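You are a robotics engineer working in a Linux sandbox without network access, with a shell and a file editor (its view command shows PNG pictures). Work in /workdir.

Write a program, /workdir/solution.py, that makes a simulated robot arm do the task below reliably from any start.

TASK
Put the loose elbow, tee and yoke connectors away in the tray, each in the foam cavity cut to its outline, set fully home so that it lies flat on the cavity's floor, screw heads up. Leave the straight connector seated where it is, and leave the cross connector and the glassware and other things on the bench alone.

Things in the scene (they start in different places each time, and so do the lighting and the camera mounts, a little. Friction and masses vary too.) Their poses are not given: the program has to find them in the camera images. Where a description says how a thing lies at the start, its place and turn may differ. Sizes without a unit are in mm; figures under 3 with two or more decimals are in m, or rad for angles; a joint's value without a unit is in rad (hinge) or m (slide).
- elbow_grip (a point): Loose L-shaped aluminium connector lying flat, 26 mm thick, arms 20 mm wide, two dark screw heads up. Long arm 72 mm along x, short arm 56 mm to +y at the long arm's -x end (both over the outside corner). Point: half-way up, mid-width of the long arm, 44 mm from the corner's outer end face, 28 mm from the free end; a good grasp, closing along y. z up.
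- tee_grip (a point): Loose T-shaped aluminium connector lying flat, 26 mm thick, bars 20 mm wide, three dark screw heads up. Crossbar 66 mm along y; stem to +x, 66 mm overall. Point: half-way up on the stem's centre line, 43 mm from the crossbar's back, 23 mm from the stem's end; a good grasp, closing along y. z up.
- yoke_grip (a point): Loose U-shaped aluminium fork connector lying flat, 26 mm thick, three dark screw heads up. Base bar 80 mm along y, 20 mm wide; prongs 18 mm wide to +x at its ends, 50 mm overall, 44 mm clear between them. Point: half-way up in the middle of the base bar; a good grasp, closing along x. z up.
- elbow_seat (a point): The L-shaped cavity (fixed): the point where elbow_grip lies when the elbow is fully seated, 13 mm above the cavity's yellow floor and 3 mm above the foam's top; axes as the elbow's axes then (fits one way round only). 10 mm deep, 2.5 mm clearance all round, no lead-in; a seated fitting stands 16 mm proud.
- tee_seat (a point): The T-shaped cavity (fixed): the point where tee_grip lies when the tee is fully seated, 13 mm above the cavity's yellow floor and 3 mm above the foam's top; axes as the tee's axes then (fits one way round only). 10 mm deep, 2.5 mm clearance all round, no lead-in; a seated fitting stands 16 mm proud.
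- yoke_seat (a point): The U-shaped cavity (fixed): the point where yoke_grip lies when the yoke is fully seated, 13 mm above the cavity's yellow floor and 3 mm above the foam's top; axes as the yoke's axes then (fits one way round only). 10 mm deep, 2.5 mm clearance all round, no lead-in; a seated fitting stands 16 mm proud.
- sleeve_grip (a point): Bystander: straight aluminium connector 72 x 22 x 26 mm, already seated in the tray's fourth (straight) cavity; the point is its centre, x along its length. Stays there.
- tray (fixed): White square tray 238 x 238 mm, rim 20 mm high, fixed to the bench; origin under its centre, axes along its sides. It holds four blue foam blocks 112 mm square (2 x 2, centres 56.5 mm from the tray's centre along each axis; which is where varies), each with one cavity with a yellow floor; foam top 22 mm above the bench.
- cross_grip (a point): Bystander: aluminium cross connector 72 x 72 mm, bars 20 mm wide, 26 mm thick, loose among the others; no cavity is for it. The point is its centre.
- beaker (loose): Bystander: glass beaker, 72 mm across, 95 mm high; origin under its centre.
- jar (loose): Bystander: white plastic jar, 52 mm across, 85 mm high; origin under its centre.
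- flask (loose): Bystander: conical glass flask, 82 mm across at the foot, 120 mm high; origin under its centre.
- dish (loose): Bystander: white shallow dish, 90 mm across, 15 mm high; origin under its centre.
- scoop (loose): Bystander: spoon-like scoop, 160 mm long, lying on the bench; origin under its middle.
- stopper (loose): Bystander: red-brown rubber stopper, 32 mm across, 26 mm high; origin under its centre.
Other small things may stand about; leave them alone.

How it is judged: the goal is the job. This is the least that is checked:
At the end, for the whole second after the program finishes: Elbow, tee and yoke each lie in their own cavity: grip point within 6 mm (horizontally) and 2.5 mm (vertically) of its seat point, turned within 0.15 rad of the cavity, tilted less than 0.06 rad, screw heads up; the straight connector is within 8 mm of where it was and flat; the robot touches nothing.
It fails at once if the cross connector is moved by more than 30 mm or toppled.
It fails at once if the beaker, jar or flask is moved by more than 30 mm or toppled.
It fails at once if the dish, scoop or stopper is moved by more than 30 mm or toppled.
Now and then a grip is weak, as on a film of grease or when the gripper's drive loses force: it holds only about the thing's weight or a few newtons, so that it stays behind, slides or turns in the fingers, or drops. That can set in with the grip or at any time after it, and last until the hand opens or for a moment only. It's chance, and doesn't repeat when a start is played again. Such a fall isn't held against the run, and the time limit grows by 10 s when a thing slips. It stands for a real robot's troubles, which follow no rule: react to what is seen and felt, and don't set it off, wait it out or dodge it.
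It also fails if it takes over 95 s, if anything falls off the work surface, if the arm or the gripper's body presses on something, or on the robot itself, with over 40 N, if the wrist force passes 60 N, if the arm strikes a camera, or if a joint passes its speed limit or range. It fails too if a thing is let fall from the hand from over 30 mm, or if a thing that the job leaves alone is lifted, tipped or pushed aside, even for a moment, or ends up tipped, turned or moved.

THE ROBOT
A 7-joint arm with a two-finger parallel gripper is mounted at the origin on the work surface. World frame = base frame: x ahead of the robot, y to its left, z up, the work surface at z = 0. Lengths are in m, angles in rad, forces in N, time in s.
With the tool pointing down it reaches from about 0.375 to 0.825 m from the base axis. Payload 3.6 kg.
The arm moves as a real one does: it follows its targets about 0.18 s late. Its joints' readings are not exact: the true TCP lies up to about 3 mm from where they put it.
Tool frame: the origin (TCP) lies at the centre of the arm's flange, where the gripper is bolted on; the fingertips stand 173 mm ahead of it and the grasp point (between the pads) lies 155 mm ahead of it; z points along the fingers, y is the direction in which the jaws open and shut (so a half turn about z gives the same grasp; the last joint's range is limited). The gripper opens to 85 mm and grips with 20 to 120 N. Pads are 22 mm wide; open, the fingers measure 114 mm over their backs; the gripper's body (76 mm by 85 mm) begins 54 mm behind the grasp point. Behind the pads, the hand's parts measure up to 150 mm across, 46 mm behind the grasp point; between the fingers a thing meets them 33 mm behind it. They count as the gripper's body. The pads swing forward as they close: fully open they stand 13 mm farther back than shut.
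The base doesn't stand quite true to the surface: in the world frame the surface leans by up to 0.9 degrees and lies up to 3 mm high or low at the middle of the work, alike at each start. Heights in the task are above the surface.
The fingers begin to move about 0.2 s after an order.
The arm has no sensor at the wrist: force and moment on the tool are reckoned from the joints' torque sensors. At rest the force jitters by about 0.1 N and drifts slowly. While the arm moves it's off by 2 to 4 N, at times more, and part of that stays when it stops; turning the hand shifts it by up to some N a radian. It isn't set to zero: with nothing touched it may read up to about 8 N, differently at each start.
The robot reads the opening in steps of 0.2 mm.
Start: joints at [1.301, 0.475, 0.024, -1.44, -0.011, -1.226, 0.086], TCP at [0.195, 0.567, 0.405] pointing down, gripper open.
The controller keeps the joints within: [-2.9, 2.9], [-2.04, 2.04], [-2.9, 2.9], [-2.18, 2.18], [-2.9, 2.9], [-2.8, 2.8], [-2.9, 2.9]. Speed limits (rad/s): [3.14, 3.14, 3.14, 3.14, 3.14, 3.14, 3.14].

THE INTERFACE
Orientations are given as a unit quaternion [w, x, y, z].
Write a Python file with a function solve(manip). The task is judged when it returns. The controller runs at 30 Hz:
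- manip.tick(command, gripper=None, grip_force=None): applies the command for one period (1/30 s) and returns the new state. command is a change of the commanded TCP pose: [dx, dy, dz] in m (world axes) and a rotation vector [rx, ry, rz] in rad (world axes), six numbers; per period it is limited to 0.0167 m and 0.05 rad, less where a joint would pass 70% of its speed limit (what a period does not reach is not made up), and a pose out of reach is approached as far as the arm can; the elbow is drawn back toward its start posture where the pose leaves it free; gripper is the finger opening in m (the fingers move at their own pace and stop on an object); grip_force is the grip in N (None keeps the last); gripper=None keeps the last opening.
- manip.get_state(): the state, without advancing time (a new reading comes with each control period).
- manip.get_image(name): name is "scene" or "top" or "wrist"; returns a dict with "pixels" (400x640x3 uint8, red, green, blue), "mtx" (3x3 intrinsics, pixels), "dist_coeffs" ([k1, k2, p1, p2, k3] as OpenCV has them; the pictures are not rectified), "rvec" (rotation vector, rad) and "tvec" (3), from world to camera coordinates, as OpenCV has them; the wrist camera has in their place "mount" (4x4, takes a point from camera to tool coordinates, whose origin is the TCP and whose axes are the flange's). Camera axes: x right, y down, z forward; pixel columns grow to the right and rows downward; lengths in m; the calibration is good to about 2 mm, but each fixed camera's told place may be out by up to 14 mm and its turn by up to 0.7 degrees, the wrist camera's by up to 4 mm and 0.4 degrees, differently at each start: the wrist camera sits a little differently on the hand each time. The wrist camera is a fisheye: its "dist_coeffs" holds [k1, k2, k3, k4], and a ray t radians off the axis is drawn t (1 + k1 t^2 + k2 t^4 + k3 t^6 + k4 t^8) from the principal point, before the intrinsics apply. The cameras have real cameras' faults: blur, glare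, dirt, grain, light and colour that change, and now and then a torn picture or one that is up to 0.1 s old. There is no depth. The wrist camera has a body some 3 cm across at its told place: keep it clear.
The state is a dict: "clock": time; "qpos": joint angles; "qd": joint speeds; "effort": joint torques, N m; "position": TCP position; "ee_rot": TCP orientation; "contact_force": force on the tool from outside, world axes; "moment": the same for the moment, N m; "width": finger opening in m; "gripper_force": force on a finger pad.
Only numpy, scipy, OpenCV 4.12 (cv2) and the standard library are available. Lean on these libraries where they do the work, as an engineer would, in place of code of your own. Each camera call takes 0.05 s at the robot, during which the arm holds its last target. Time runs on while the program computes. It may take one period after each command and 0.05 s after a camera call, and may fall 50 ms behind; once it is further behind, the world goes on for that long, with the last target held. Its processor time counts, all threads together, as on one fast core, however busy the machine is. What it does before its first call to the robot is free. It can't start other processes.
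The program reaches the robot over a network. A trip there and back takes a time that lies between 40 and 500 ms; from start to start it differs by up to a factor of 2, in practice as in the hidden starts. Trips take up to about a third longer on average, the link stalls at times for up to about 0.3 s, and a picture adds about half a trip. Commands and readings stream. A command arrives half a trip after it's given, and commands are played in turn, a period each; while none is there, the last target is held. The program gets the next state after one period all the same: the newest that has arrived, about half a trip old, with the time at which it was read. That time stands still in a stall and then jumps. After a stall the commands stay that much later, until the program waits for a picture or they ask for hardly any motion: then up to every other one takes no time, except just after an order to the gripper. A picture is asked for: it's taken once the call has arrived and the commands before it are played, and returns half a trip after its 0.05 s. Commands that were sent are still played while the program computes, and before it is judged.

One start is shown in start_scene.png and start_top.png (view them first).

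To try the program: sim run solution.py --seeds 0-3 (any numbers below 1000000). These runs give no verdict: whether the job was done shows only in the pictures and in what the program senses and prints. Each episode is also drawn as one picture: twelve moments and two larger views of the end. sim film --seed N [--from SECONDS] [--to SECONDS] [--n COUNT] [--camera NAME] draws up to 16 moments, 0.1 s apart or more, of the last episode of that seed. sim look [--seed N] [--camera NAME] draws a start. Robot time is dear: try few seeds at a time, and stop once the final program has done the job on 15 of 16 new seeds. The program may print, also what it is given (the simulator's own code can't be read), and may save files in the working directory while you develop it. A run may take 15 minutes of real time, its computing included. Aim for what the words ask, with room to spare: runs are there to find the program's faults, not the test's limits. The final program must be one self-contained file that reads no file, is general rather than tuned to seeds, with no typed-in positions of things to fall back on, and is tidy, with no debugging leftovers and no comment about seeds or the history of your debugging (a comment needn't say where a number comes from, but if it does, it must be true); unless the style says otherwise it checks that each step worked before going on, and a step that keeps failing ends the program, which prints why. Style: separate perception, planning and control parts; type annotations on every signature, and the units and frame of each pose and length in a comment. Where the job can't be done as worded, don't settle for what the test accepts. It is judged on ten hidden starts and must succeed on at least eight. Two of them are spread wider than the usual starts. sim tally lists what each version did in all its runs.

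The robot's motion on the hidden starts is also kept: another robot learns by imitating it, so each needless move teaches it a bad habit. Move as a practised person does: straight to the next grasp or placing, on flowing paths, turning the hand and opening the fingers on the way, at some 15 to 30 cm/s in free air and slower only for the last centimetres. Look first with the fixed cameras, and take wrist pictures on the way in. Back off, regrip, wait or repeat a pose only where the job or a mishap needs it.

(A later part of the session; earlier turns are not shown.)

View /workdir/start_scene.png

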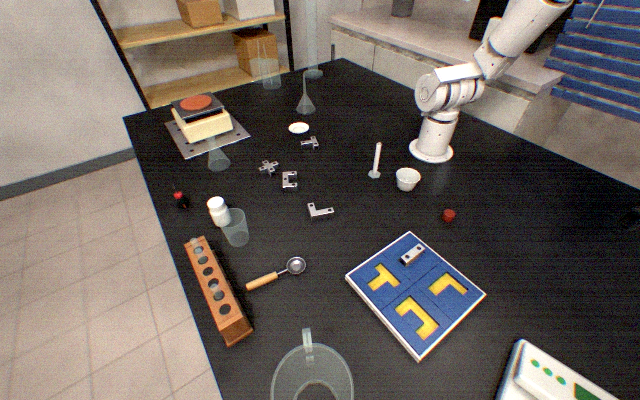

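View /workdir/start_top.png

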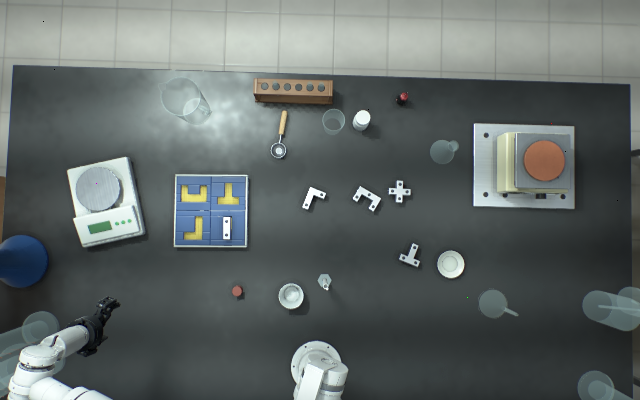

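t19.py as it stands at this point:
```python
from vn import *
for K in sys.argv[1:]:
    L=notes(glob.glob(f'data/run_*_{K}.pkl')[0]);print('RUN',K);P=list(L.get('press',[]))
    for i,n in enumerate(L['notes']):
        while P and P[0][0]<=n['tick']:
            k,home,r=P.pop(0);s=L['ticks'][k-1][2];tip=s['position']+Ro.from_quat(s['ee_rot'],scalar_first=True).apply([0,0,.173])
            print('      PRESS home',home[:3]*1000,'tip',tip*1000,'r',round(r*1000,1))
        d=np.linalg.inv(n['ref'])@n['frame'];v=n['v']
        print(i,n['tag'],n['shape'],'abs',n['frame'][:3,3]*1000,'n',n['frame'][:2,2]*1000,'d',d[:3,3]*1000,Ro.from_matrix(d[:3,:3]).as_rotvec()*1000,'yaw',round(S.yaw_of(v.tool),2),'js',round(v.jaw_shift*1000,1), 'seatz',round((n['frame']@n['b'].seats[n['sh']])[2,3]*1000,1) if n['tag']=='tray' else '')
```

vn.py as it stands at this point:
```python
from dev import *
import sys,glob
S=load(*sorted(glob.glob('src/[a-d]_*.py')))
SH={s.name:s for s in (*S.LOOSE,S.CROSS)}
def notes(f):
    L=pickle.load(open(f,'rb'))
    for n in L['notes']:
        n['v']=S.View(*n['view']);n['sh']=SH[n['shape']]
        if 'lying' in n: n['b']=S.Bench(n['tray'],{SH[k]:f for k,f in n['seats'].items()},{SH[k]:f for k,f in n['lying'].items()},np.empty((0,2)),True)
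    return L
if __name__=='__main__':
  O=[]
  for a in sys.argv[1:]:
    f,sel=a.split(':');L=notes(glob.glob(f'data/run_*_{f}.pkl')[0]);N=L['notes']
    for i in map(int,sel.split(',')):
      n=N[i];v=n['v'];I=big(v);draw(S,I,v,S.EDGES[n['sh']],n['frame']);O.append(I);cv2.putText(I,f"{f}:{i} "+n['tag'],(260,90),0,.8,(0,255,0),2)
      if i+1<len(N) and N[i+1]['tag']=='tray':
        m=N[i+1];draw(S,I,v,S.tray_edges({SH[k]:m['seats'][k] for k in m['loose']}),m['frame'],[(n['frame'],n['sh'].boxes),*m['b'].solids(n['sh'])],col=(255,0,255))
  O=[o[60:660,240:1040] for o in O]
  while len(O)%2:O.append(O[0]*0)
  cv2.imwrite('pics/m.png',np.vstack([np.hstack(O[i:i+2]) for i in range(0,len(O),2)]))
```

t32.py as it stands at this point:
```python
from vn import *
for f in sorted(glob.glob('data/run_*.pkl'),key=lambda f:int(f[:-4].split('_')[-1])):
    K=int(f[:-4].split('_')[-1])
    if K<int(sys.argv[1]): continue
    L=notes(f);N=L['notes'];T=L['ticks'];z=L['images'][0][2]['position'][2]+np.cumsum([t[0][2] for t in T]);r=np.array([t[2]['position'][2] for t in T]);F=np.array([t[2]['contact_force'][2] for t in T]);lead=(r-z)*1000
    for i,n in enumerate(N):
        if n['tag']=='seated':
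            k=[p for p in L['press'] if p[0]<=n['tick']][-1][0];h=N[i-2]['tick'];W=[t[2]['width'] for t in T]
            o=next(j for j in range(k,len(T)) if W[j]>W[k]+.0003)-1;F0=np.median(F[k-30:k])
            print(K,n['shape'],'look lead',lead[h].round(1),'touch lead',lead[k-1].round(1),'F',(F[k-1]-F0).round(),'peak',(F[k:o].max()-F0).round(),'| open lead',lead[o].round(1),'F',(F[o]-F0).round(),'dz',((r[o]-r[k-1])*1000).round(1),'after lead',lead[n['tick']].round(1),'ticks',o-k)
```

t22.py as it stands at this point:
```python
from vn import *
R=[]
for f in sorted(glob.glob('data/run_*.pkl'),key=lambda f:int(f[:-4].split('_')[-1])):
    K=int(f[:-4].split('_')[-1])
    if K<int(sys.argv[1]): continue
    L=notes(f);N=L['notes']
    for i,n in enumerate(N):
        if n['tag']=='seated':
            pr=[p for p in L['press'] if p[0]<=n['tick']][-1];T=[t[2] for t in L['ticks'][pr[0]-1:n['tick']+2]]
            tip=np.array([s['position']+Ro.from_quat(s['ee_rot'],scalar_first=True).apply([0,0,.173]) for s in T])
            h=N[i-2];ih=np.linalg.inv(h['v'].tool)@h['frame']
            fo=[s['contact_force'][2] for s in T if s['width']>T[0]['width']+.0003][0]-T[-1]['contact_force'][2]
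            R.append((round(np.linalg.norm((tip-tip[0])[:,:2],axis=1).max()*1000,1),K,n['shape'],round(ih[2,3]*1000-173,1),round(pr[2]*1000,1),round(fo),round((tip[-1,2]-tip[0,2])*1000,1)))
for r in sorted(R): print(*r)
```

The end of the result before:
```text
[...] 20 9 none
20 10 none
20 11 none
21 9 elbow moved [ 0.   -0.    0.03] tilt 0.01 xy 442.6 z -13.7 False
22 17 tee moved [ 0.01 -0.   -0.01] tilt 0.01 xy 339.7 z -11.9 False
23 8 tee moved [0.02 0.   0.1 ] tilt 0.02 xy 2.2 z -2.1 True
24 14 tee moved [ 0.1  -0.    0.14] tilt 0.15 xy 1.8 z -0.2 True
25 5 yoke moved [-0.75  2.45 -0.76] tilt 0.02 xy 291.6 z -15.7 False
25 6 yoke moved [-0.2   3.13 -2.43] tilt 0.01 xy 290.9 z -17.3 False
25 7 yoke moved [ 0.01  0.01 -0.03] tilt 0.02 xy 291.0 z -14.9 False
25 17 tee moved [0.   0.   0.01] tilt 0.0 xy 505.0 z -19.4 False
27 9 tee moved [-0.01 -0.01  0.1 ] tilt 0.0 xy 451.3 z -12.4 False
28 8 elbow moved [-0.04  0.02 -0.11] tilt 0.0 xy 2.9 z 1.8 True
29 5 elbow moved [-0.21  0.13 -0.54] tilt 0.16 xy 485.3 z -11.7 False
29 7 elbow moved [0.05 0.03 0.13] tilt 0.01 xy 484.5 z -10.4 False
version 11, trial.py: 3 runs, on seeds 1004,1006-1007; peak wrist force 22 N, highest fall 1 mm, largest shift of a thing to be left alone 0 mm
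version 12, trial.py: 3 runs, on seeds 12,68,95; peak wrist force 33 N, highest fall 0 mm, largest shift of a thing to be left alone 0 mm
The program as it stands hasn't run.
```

```bash
cd /workdir && export OMP_NUM_THREADS=1; python3 t19.py 14 | head -9; python3 - <<'E'
from vn import *
O=[]
for K,i in ((14,1),(28,8),(15,14)):
    n=notes(glob.glob(f'data/run_*_{K}.pkl')[0])['notes'][i];v=n['v'];c=v.project(S.transform(n['frame'],n['sh'].centre[None]))[0].astype(int)
    O.append(cv2.resize(v.pixels[c[1]-60:c[1]+60,c[0]-60:c[0]+60,::-1],None,fx=4,fy=4,interpolation=cv2.INTER_CUBIC))
cv2.imwrite('pics/m.png',np.hstack(O))
E
```

View /workdir/pics/m.png

```text
RUN 14
0 lying elbow abs [468.06 -36.61  15.93] n [-4.95 -6.33] d [-7.43 16.84  2.93] [ 7.95 -1.17 13.31] yaw -0.52 js 0.0 seatz 
1 stray elbow abs [520.98 156.71  30.69] n [ -7.57 -24.79] d [ 1.77 -3.38  2.75] [24.51 -8.47 34.89] yaw 0.02 js 0.0 seatz 
2 tray elbow abs [452.97 229.29   6.36] n [ -6.64 -15.85] d [-0.38 -4.03  3.42] [15.72 -6.94  0.96] yaw 0.02 js 0.0 seatz 30.6
3 lying yoke abs [ 543.83 -218.79   14.7 ] n [-12.1    4.11] d [ 0.33  0.3  -1.23] [-12.75  -0.96 -37.95] yaw -0.38 js 0.0 seatz 
4 held yoke abs [379.33 285.12  73.79] n [  6.3  -20.65] d [-0.18 -0.09 -0.39] [21.36  2.26 15.24] yaw -1.55 js 0.2 seatz 
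5 tray yoke abs [454.44 230.99   5.89] n [ -8.47 -14.28] d [ 1.5   1.66 -0.51] [-1.61 -1.8  -1.93] yaw -1.55 js 0.2 seatz 31.1
      PRESS home [381.9  286.01  32.36] tip [381.78 285.91  31.93] r -0.4
6 seated yoke abs [381.85 285.45  28.85] n [ -6.18 -11.63] d [ 0.09 -0.43 -2.21] [-2.61  2.33 -1.41] yaw -1.57 js 0.2 seatz
```

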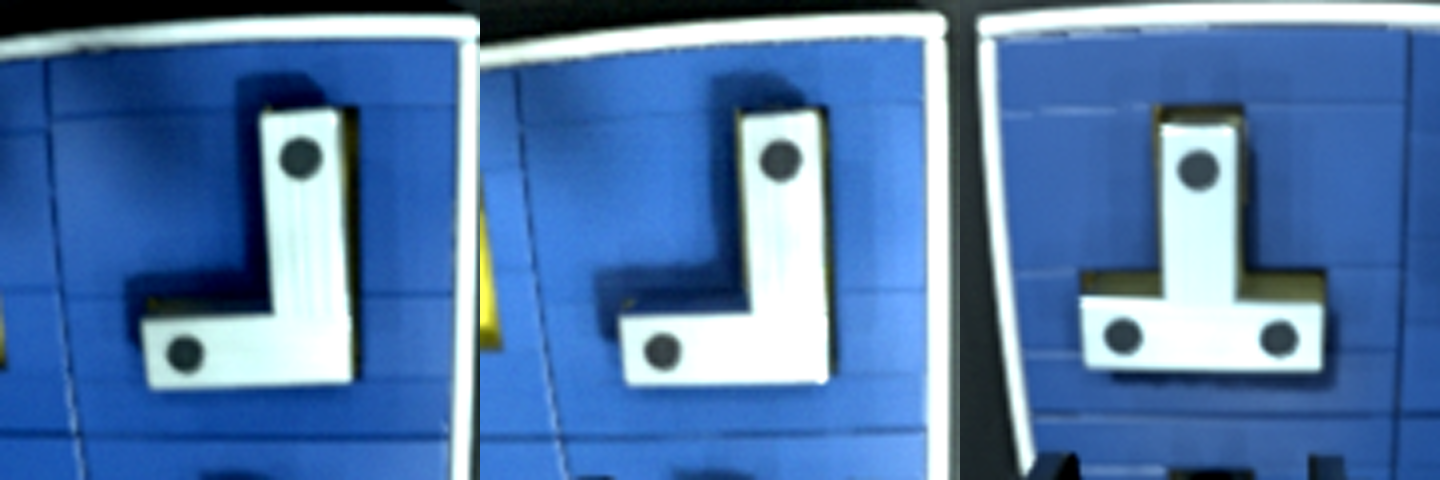

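```bash
cd /workdir && sim run solution.py --seeds 2000-2007; sim tally | tail -1
```

```text
seed 2000: ran (42.94 s, 0.89 s of it while the program computed)
  peaks (forces smoothed over 0.04 s; joint_speed as a share of its limit): {'wrist_N': 24.8, 'joint_speed': 0.48}
  printed:
    The tee caught 8 mm above its seat; lining it up again.
    The tee is seated.
    The elbow is seated.
    The yoke is seated.
seed 2001: ran (38.47 s, 0.7 s of it while the program computed)
  peaks (forces smoothed over 0.04 s; joint_speed as a share of its limit): {'wrist_N': 29.29, 'joint_speed': 0.59}
  printed:
    The tee is seated.
    The elbow is seated.
    The yoke is seated.
seed 2002: ran (36.31 s, 0.76 s of it while the program computed)
  peaks (forces smoothed over 0.04 s; joint_speed as a share of its limit): {'wrist_N': 28.42, 'joint_speed': 0.59}
  printed:
    The elbow is seated.
    The tee is seated.
    The yoke is seated.
seed 2003: ran (41.2 s, 0.87 s of it while the program computed)
  peaks (forces smoothed over 0.04 s; joint_speed as a share of its limit): {'wrist_N': 15.14, 'joint_speed': 0.51}
  printed:
    The yoke is seated.
    The tee is seated.
    The elbow is seated.
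seed 2004: ran (38.48 s, 0.69 s of it while the program computed)
  peaks (forces smoothed over 0.04 s; joint_speed as a share of its limit): {'wrist_N': 26.93, 'joint_speed': 0.29}
  printed:
    The elbow is seated.
    The tee is seated.
    The yoke is seated.
seed 2005: ran (34.05 s, 0.75 s of it while the program computed)
  peaks (forces smoothed over 0.04 s; joint_speed as a share of its limit): {'wrist_N': 18.68, 'joint_speed': 0.49}
  printed:
    The tee is seated.
    The elbow is seated.
    The yoke is seated.
seed 2006: ran (38.43 s, 0.71 s of it while the program computed)
  peaks (forces smoothed over 0.04 s; joint_speed as a share of its limit): {'wrist_N': 21.94, 'joint_speed': 0.56}
  printed:
    The tee is seated.
    The elbow is seated.
    The yoke is seated.
seed 2007: ran (57.02 s, 1.04 s of it while the program computed)
  peaks (forces smoothed over 0.04 s; joint_speed as a share of its limit): {'wrist_N': 21.35, 'joint_speed': 0.39}
  printed:
    The elbow is seated.
    The yoke moved in the fingers or would not go in, and was laid down; looking for it.
    The yoke is seated.
    The tee is seated.
seed 2000 drawn, picture: /workdir/pics/film_44_2000.png
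seed 2001 drawn, picture: /workdir/pics/film_44_2001.png
seed 2002 drawn, picture: /workdir/pics/film_44_2002.png
seed 2003 drawn, picture: /workdir/pics/film_44_2003.png
seed 2004 drawn, picture: /workdir/pics/film_44_2004.png
seed 2005 drawn, picture: /workdir/pics/film_44_2005.png
seed 2006 drawn, picture: /workdir/pics/film_44_2006.png
seed 2007 drawn, picture: /workdir/pics/film_44_2007.png
8 run
version 13, solution.py as it stands: 8 runs, on seeds 2000-2007; peak wrist force 29 N, highest fall 1 mm, largest shift of a thing to be left alone 0 mm
```

```bash
cd /workdir && cat > ends.py <<'E'
import cv2,numpy as np,sys,glob
O=[]
for s in range(int(sys.argv[1]),int(sys.argv[1])+8):
    I=cv2.imread(sorted(glob.glob(f'pics/film_*_{s}.png'))[-1])[675:1000,60:520].copy();cv2.putText(I,str(s),(5,40),0,.8,(0,255,255),2);O.append(I)
cv2.imwrite('pics/m.png',np.vstack([np.hstack(O[:4]),np.hstack(O[4:])]))
E
python3 ends.py 2000; sim film --seed 2007 --camera wrist --from 16 --to 40 --n 16
```

View /workdir/pics/m.png

```text
picture: /workdir/pics/part_13_2007.png
```

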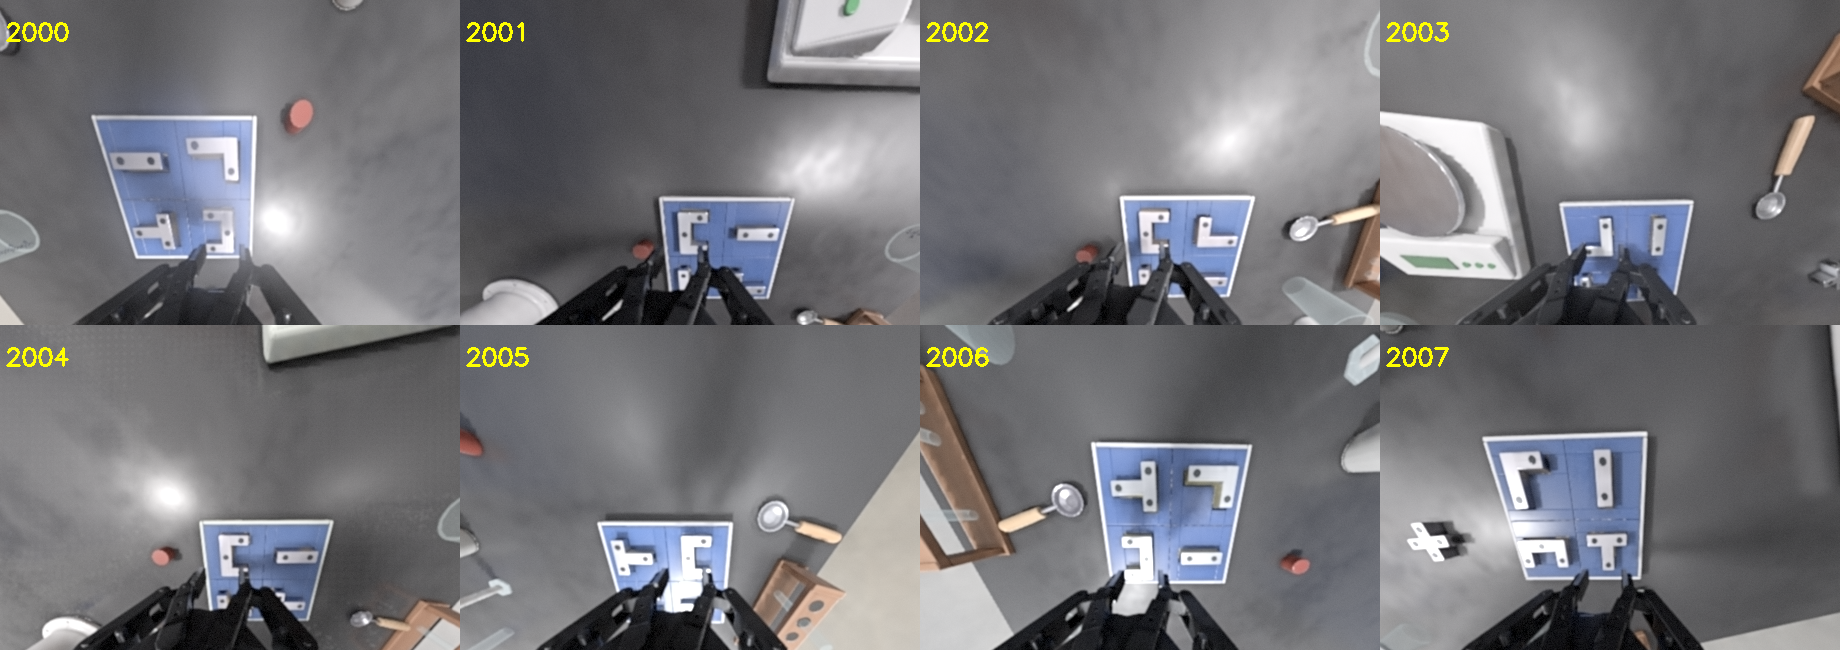

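View /workdir/pics/part_13_2007.png

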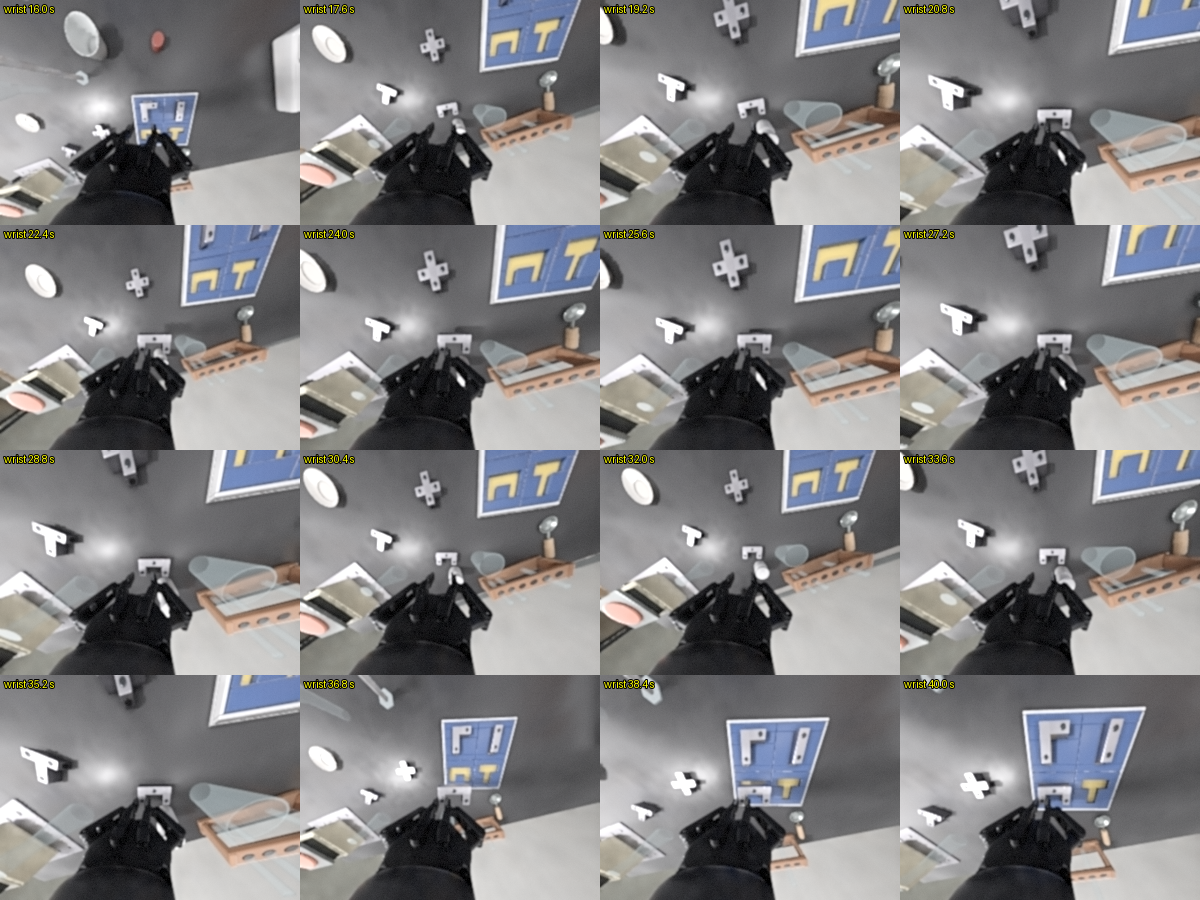

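```bash
cd /workdir && cat > t34.py <<'E'
from vn import *
for f in sorted(glob.glob('data/run_*.pkl'),key=lambda f:int(f[:-4].split('_')[-1])):
    K=int(f[:-4].split('_')[-1])
    if K<20: continue
    L=notes(f);T=L['ticks']
    for n in L['notes']:
        if n['tag']=='lying':
            try: k=next(j for j in range(n['tick'],len(T)) if T[j][2]['gripper_force']>20)
            except StopIteration: continue
            print(K,n['shape'],[round(T[j][2]['width']*1000,1) for j in (k,k+1,k+2,k+4,k+8,k+15,k+30,k+50,k+70,k+90) if j<len(T)])
E
OMP_NUM_THREADS=1 python3 t34.py; sim run trial.py --seeds 2007
```

```text
20 elbow [18.9, 18.9, 18.9, 18.9, 18.9, 18.9, 18.9, 18.9, 18.9, 18.9]
20 yoke [18.9, 18.9, 18.9, 18.9, 18.9, 18.9, 18.9, 19.9, 19.9, 19.9]
20 tee [18.9, 18.9, 18.9, 18.9, 18.9, 18.9, 18.9, 14.4, 0.0, 28.3]
21 tee [19.0, 19.0, 19.0, 19.0, 19.0, 19.0, 19.0, 19.0, 19.0, 19.0]
21 yoke [18.9, 18.9, 18.9, 18.9, 18.9, 18.9, 18.9, 18.9, 18.9, 18.9]
21 elbow [18.9, 18.9, 18.9, 18.9, 19.6, 19.8, 0.0, 44.0, 44.0, 44.0]
21 elbow [18.9, 18.9, 18.9, 18.9, 18.9, 18.9, 18.9, 18.9, 18.9, 18.9]
22 elbow [18.9, 18.9, 18.9, 18.9, 18.9, 18.9, 18.9, 18.9, 18.9, 18.9]
22 yoke [18.9, 18.9, 18.9, 18.9, 18.9, 18.9, 18.9, 18.9, 18.9, 18.9]
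22 tee [18.9, 18.9, 18.9, 18.9, 18.9, 18.9, 18.9, 18.3, 18.3, 18.3]
22 tee [18.7, 18.7, 18.7, 18.7, 18.7, 18.7, 18.7, 18.7, 18.7, 18.7]
23 elbow [18.9, 18.9, 18.9, 18.9, 18.9, 18.9, 18.9, 18.9, 18.9, 18.9]
23 tee [19.0, 19.0, 19.0, 19.0, 19.0, 19.0, 19.0, 19.0, 19.0, 19.0]
23 yoke [18.9, 18.9, 18.9, 18.9, 18.9, 18.9, 18.9, 18.9, 18.9, 18.9]
24 elbow [18.9, 18.9, 18.9, 18.9, 18.9, 18.9, 18.9, 18.9, 18.9, 18.9]
24 yoke [18.9, 18.9, 18.9, 18.9, 18.9, 18.9, 18.9, 18.9, 18.9, 18.9]
24 tee [19.6, 19.0, 19.0, 19.0, 19.0, 19.0, 19.0, 19.0, 19.0, 19.0]
25 yoke [18.7, 18.7, 18.7, 18.7, 18.7, 18.7, 18.7, 18.7, 18.7, 18.7]
25 yoke [18.5, 18.5, 18.5, 18.5, 18.5, 18.5, 18.5, 18.5, 18.5, 18.5]
25 elbow [18.7, 18.7, 18.7, 18.7, 18.7, 18.7, 18.7, 18.7, 18.7, 18.7]
25 tee [18.7, 18.7, 18.7, 18.7, 19.6, 19.6, 0.0, 44.0, 44.0, 44.0]
25 tee [18.7, 18.7, 18.7, 18.7, 18.7, 18.7, 18.7, 18.7, 18.7, 18.7]
27 elbow [18.7, 18.7, 18.7, 18.7, 18.7, 18.7, 18.7, 18.7, 18.7, 18.7]
27 yoke [18.7, 18.7, 18.7, 18.7, 18.7, 18.7, 18.7, 18.7, 18.7, 18.7]
27 tee [18.7, 18.7, 18.7, 18.7, 19.8, 19.8, 0.0, 44.0, 44.0, 44.0]
27 tee [18.7, 18.7, 18.7, 18.7, 18.7, 18.7, 18.7, 18.7, 18.7, 18.7]
28 tee [19.0, 19.0, 19.0, 19.0, 19.0, 19.0, 19.0, 19.0, 19.0, 19.0]
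28 elbow [19.0, 19.0, 19.0, 19.0, 19.0, 19.0, 19.0, 19.0, 19.0, 19.0]
28 elbow [18.5, 18.5, 18.5, 18.5, 18.5, 18.5, 18.5, 18.5, 18.5, 18.5]
28 yoke [16.9, 16.9, 16.9, 16.9, 16.9, 16.9, 16.9, 16.9, 16.9, 16.9]
29 elbow [18.9, 18.9, 18.9, 18.9, 19.2, 19.6, 18.7, 18.7, 18.7, 18.7]
29 elbow [18.9, 18.9, 18.9, 18.9, 19.6, 19.9, 0.0, 44.0, 44.0, 44.0]
29 elbow [18.5, 18.5, 18.5, 18.5, 18.5, 18.5, 18.5, 18.5, 18.5, 18.5]
29 tee [18.5, 18.5, 18.5, 18.5, 18.5, 18.5, 18.5, 18.5, 18.5, 18.5]
29 yoke [18.7, 18.7, 18.7, 18.7, 18.7, 18.7, 18.7, 18.7, 18.7, 18.7]
seed 2007: ran (56.89 s, 1.06 s of it while the program computed)
  peaks (forces smoothed over 0.04 s; joint_speed as a share of its limit): {'wrist_N': 24.39, 'joint_speed': 0.38}
  printed:
      job elbow [1]
         5.0 lying elbow  d [ 4.8  7.8 -0.7] r [ -2.   7. -38.] sup 0.98
        10.9 held  elbow  d [-0.8  1.6  1.2] r [-2.  7. 37.] sup 0.98
        10.9 tray  elbow  d [6.6 6.3 5.7] r [ 8. -5. -6.] sup 0.90
             touch 0.0 mouth err [-0.   0.1] end [ 0.1 -0.1] q7 -2.33
        15.1 seatedelbow  d [-0.5 -0.3  1. ] r [ 3.  9. 27.] sup 0.97
    The elbow is seated.
      job yoke [5]
        18.8 lying yoke   d [6.7 5.1 2.6] r [6. 7. 6.] sup 0.99
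    The yoke moved in the fingers or would not go in, and was laid down; looking for it.
        30.7 stray yoke   d [ 9.6  5.7 -1. ] r [   3.    6. -426.] sup 1.00
      job yoke [5]
        33.2 lying yoke   d [-0.2 -0.4  1. ] r [4. 6. 2.] sup 1.00
        37.7 held  yoke   d [-0.1  1.  -0.2] r [ 2.  2. 24.] sup 0.99
        37.7 tray  yoke   d [-0.2 -0.3 -0.4] r [11.  3.  4.] sup 0.95
             touch 0.1 mouth err [-0.1  0.3] end [0.9 0.2] q7 -2.54
        41.6 seatedyoke   d [-0.7 -0.6  0.8] r [ 2.  6. 14.] sup 1.00
    The yoke is seated.
      job tee [1]
        45.1 lying tee    d [ 1.8  6.7 -0.9] r [-6. -6. 28.] sup 0.99
        50.3 held  tee    d [ 0.   1.6 -0.6] r [-4. -2. 26.] sup 1.00
        50.3 tray  tee    d [-0.5  0.5 -1.2] r [-1. -2. -0.] sup 0.96
             touch 0.1 mouth err [0.2 0.4] end [-0.  0.] q7 -2.32
        54.2 seatedtee    d [-0.6 -0.6  1.1] r [-4.  1. 13.] sup 0.98
    The tee is seated.
    data/run_2370_30.pkl
seed 2007 drawn, picture: /workdir/pics/film_45_2007.png
1 run
```

```bash
cd /workdir && export OMP_NUM_THREADS=1; python3 t34.py | grep '^30'; python3 t32.py 30; python3 t22.py 30; python3 - <<'E'
from vn import *
L=notes(glob.glob('data/run_*_30.pkl')[0]);T=L['ticks'];k=L['notes'][4]['tick']
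for j in range(k+25,k+110,2):
    s=T[j][2];print(j,round(s['clock'],2),T[j][1],s['position']*1000,s['contact_force'].round(1),round(s['width']*1000,1),round(s['gripper_force']))
E
```

```text
30 elbow [19.0, 19.0, 19.0, 19.0, 19.0, 19.0, 19.0, 19.0, 19.0, 19.0]
30 yoke [19.8, 17.3, 17.3, 17.3, 17.3, 17.3, 17.3, 17.3, 17.3, 17.3]
30 yoke [17.3, 16.7, 16.7, 16.7, 16.7, 16.7, 16.7, 16.7, 16.7, 16.7]
30 tee [18.9, 18.9, 18.9, 18.9, 18.9, 18.9, 18.9, 18.9, 18.9, 18.9]
30 elbow look lead 1.5 touch lead 5.4 F 8.0 peak 13.0 | open lead 0.2 F -0.0 dz 2.2 after lead 2.4 ticks 20
30 yoke look lead 1.8 touch lead 5.6 F 7.0 peak 21.0 | open lead -2.0 F 8.0 dz -0.0 after lead 0.1 ticks 15
30 tee look lead 1.8 touch lead 5.7 F 6.0 peak 18.0 | open lead -2.0 F 9.0 dz -0.0 after lead -1.6 ticks 15
0.8 30 elbow -1.4 0.0 -2 4.5
2.7 30 tee 1.7 0.1 2 1.8
2.7 30 yoke 0.8 0.1 0 2.4
516 19.64 None [ 708.96 -155.97  216.11] [-0.6 -1.9  0.8] 44.0 0
518 19.72 None [ 708.42 -155.55  208.54] [-1.3 -1.8  1.8] 44.0 0
520 19.78 None [ 708.13 -155.33  202.11] [-1.1 -1.9  0.8] 44.0 0
522 19.85 None [ 707.97 -155.21  196.92] [-1.7 -2.6 -0.6] 44.0 0
524 19.92 None [ 707.9  -155.14  193.22] [-2.  -2.2  1.2] 44.0 0
526 19.98 None [ 707.89 -155.1   190.93] [-1.1 -2.3  0.3] 44.0 0
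528 20.05 None [ 707.9  -155.08  189.69] [-1.1 -2.5  0.7] 44.0 0
530 20.12 None [ 707.91 -155.07  189.06] [-1.5 -3.4  1.3] 44.0 0
532 20.18 None [ 707.91 -155.11  188.75] [-2.2 -2.8  0.8] 38.1 0
534 20.25 None [ 707.86 -155.3   188.63] [-2.5 -4.6  1. ] 28.3 0
536 20.31 None [ 707.76 -155.35  188.72] [-6.9 -2.4  9.2] 19.8 24
538 20.38 None [ 708.25 -155.33  188.81] [-1.9 -1.8  5.2] 17.3 38
540 20.45 None [ 708.26 -155.32  188.8 ] [-2.2 -1.9  6.2] 17.3 38
542 20.52 None [ 708.26 -155.31  188.81] [-1.8 -2.1  5.7] 17.3 38
544 20.58 None [ 708.26 -155.31  188.81] [-1.9 -2.3  5.8] 17.3 38
546 20.65 None [ 708.27 -155.31  188.81] [-2.2 -2.   5.8] 17.3 38
548 20.72 None [ 708.28 -155.28  188.81] [-2.1 -2.6  5.8] 17.3 38
550 20.78 None [ 708.29 -155.25  188.81] [-2.2 -2.8  5.6] 17.3 38
552 20.84 None [ 708.31 -155.21  188.81] [-1.9 -3.3  5.6] 17.3 38
554 20.92 None [ 708.3  -155.09  188.81] [-0.7 -3.8  4.4] 17.3 38
556 20.98 None [ 708.07 -154.73  188.81] [-1.1 -2.9  3.9] 17.3 38
558 21.05 None [ 707.41 -154.29  189.47] [-1.9 -1.9 -1.8] 17.3 38
560 21.12 None [ 706.69 -154.08  192.41] [-0.2 -2.3 -1.7] 17.3 38
562 21.18 None [ 706.26 -154.2   198.36] [-1.6 -2.2 -2.2] 17.3 38
564 21.24 None [ 706.71 -154.5   206.31] [-2.2 -0.  -2.8] 17.3 38
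566 21.31 None [ 707.22 -154.82  217.41] [ 0.5 -2.9 -1.4] 17.3 38
568 21.38 None [ 707.63 -155.08  231.37] [ 0.2 -1.5 -1.1] 17.3 38
570 21.45 None [ 707.78 -155.19  244.21] [-0.2 -1.6 -0.3] 17.3 38
572 21.52 None [ 707.82 -155.23  257.03] [-0.4 -2.9  0.3] 17.3 38
574 21.57 None [ 707.69 -155.21  267.9 ] [-1.  -1.1 -1. ] 17.3 38
576 21.65 None [ 706.81 -154.91  280.66] [-1.  -3.5 -0.9] 17.3 38
578 21.71 None [ 705.18 -154.44  289.17] [-1.8 -1.7 -2. ] 17.3 38
580 21.78 None [ 702.7  -153.68  299.05] [ 0.4 -2.  -1.5] 17.3 38
582 21.85 None [ 698.21 -151.88  304.63] [-0.1 -2.5 -0.5] 17.3 38
584 21.92 None [ 692.2  -149.21  307.37] [-0.2 -2.3 -0.8] 17.3 38
586 21.98 None [ 686.75 -145.82  308.76] [-1.9 -3.1 -1.7] 17.3 38
588 22.05 None [ 682.16 -141.87  309.35] [-1.3 -1.4 -0.4] 17.3 38
590 22.11 None [ 679.14 -138.52  309.19] [-1.4 -1.1 -1.6] 17.3 38
592 22.18 None [ 676.3  -137.35  307.84] [-2.6 -3.2 -0.1] 17.3 38
594 22.25 None [ 674.87 -137.02  305.2 ] [-2.8 -3.4  0.4] 17.3 38
596 22.32 None [ 673.95 -136.86  302.65] [-1.9 -1.8 -0.9] 17.3 38
598 22.38 None [ 673.71 -136.93  299.48] [-0.8 -1.8  1.1] 17.3 38
600 22.45 None [ 673.56 -137.03  291.66] [-1.4 -3.2 -0.1] 17.3 38
```

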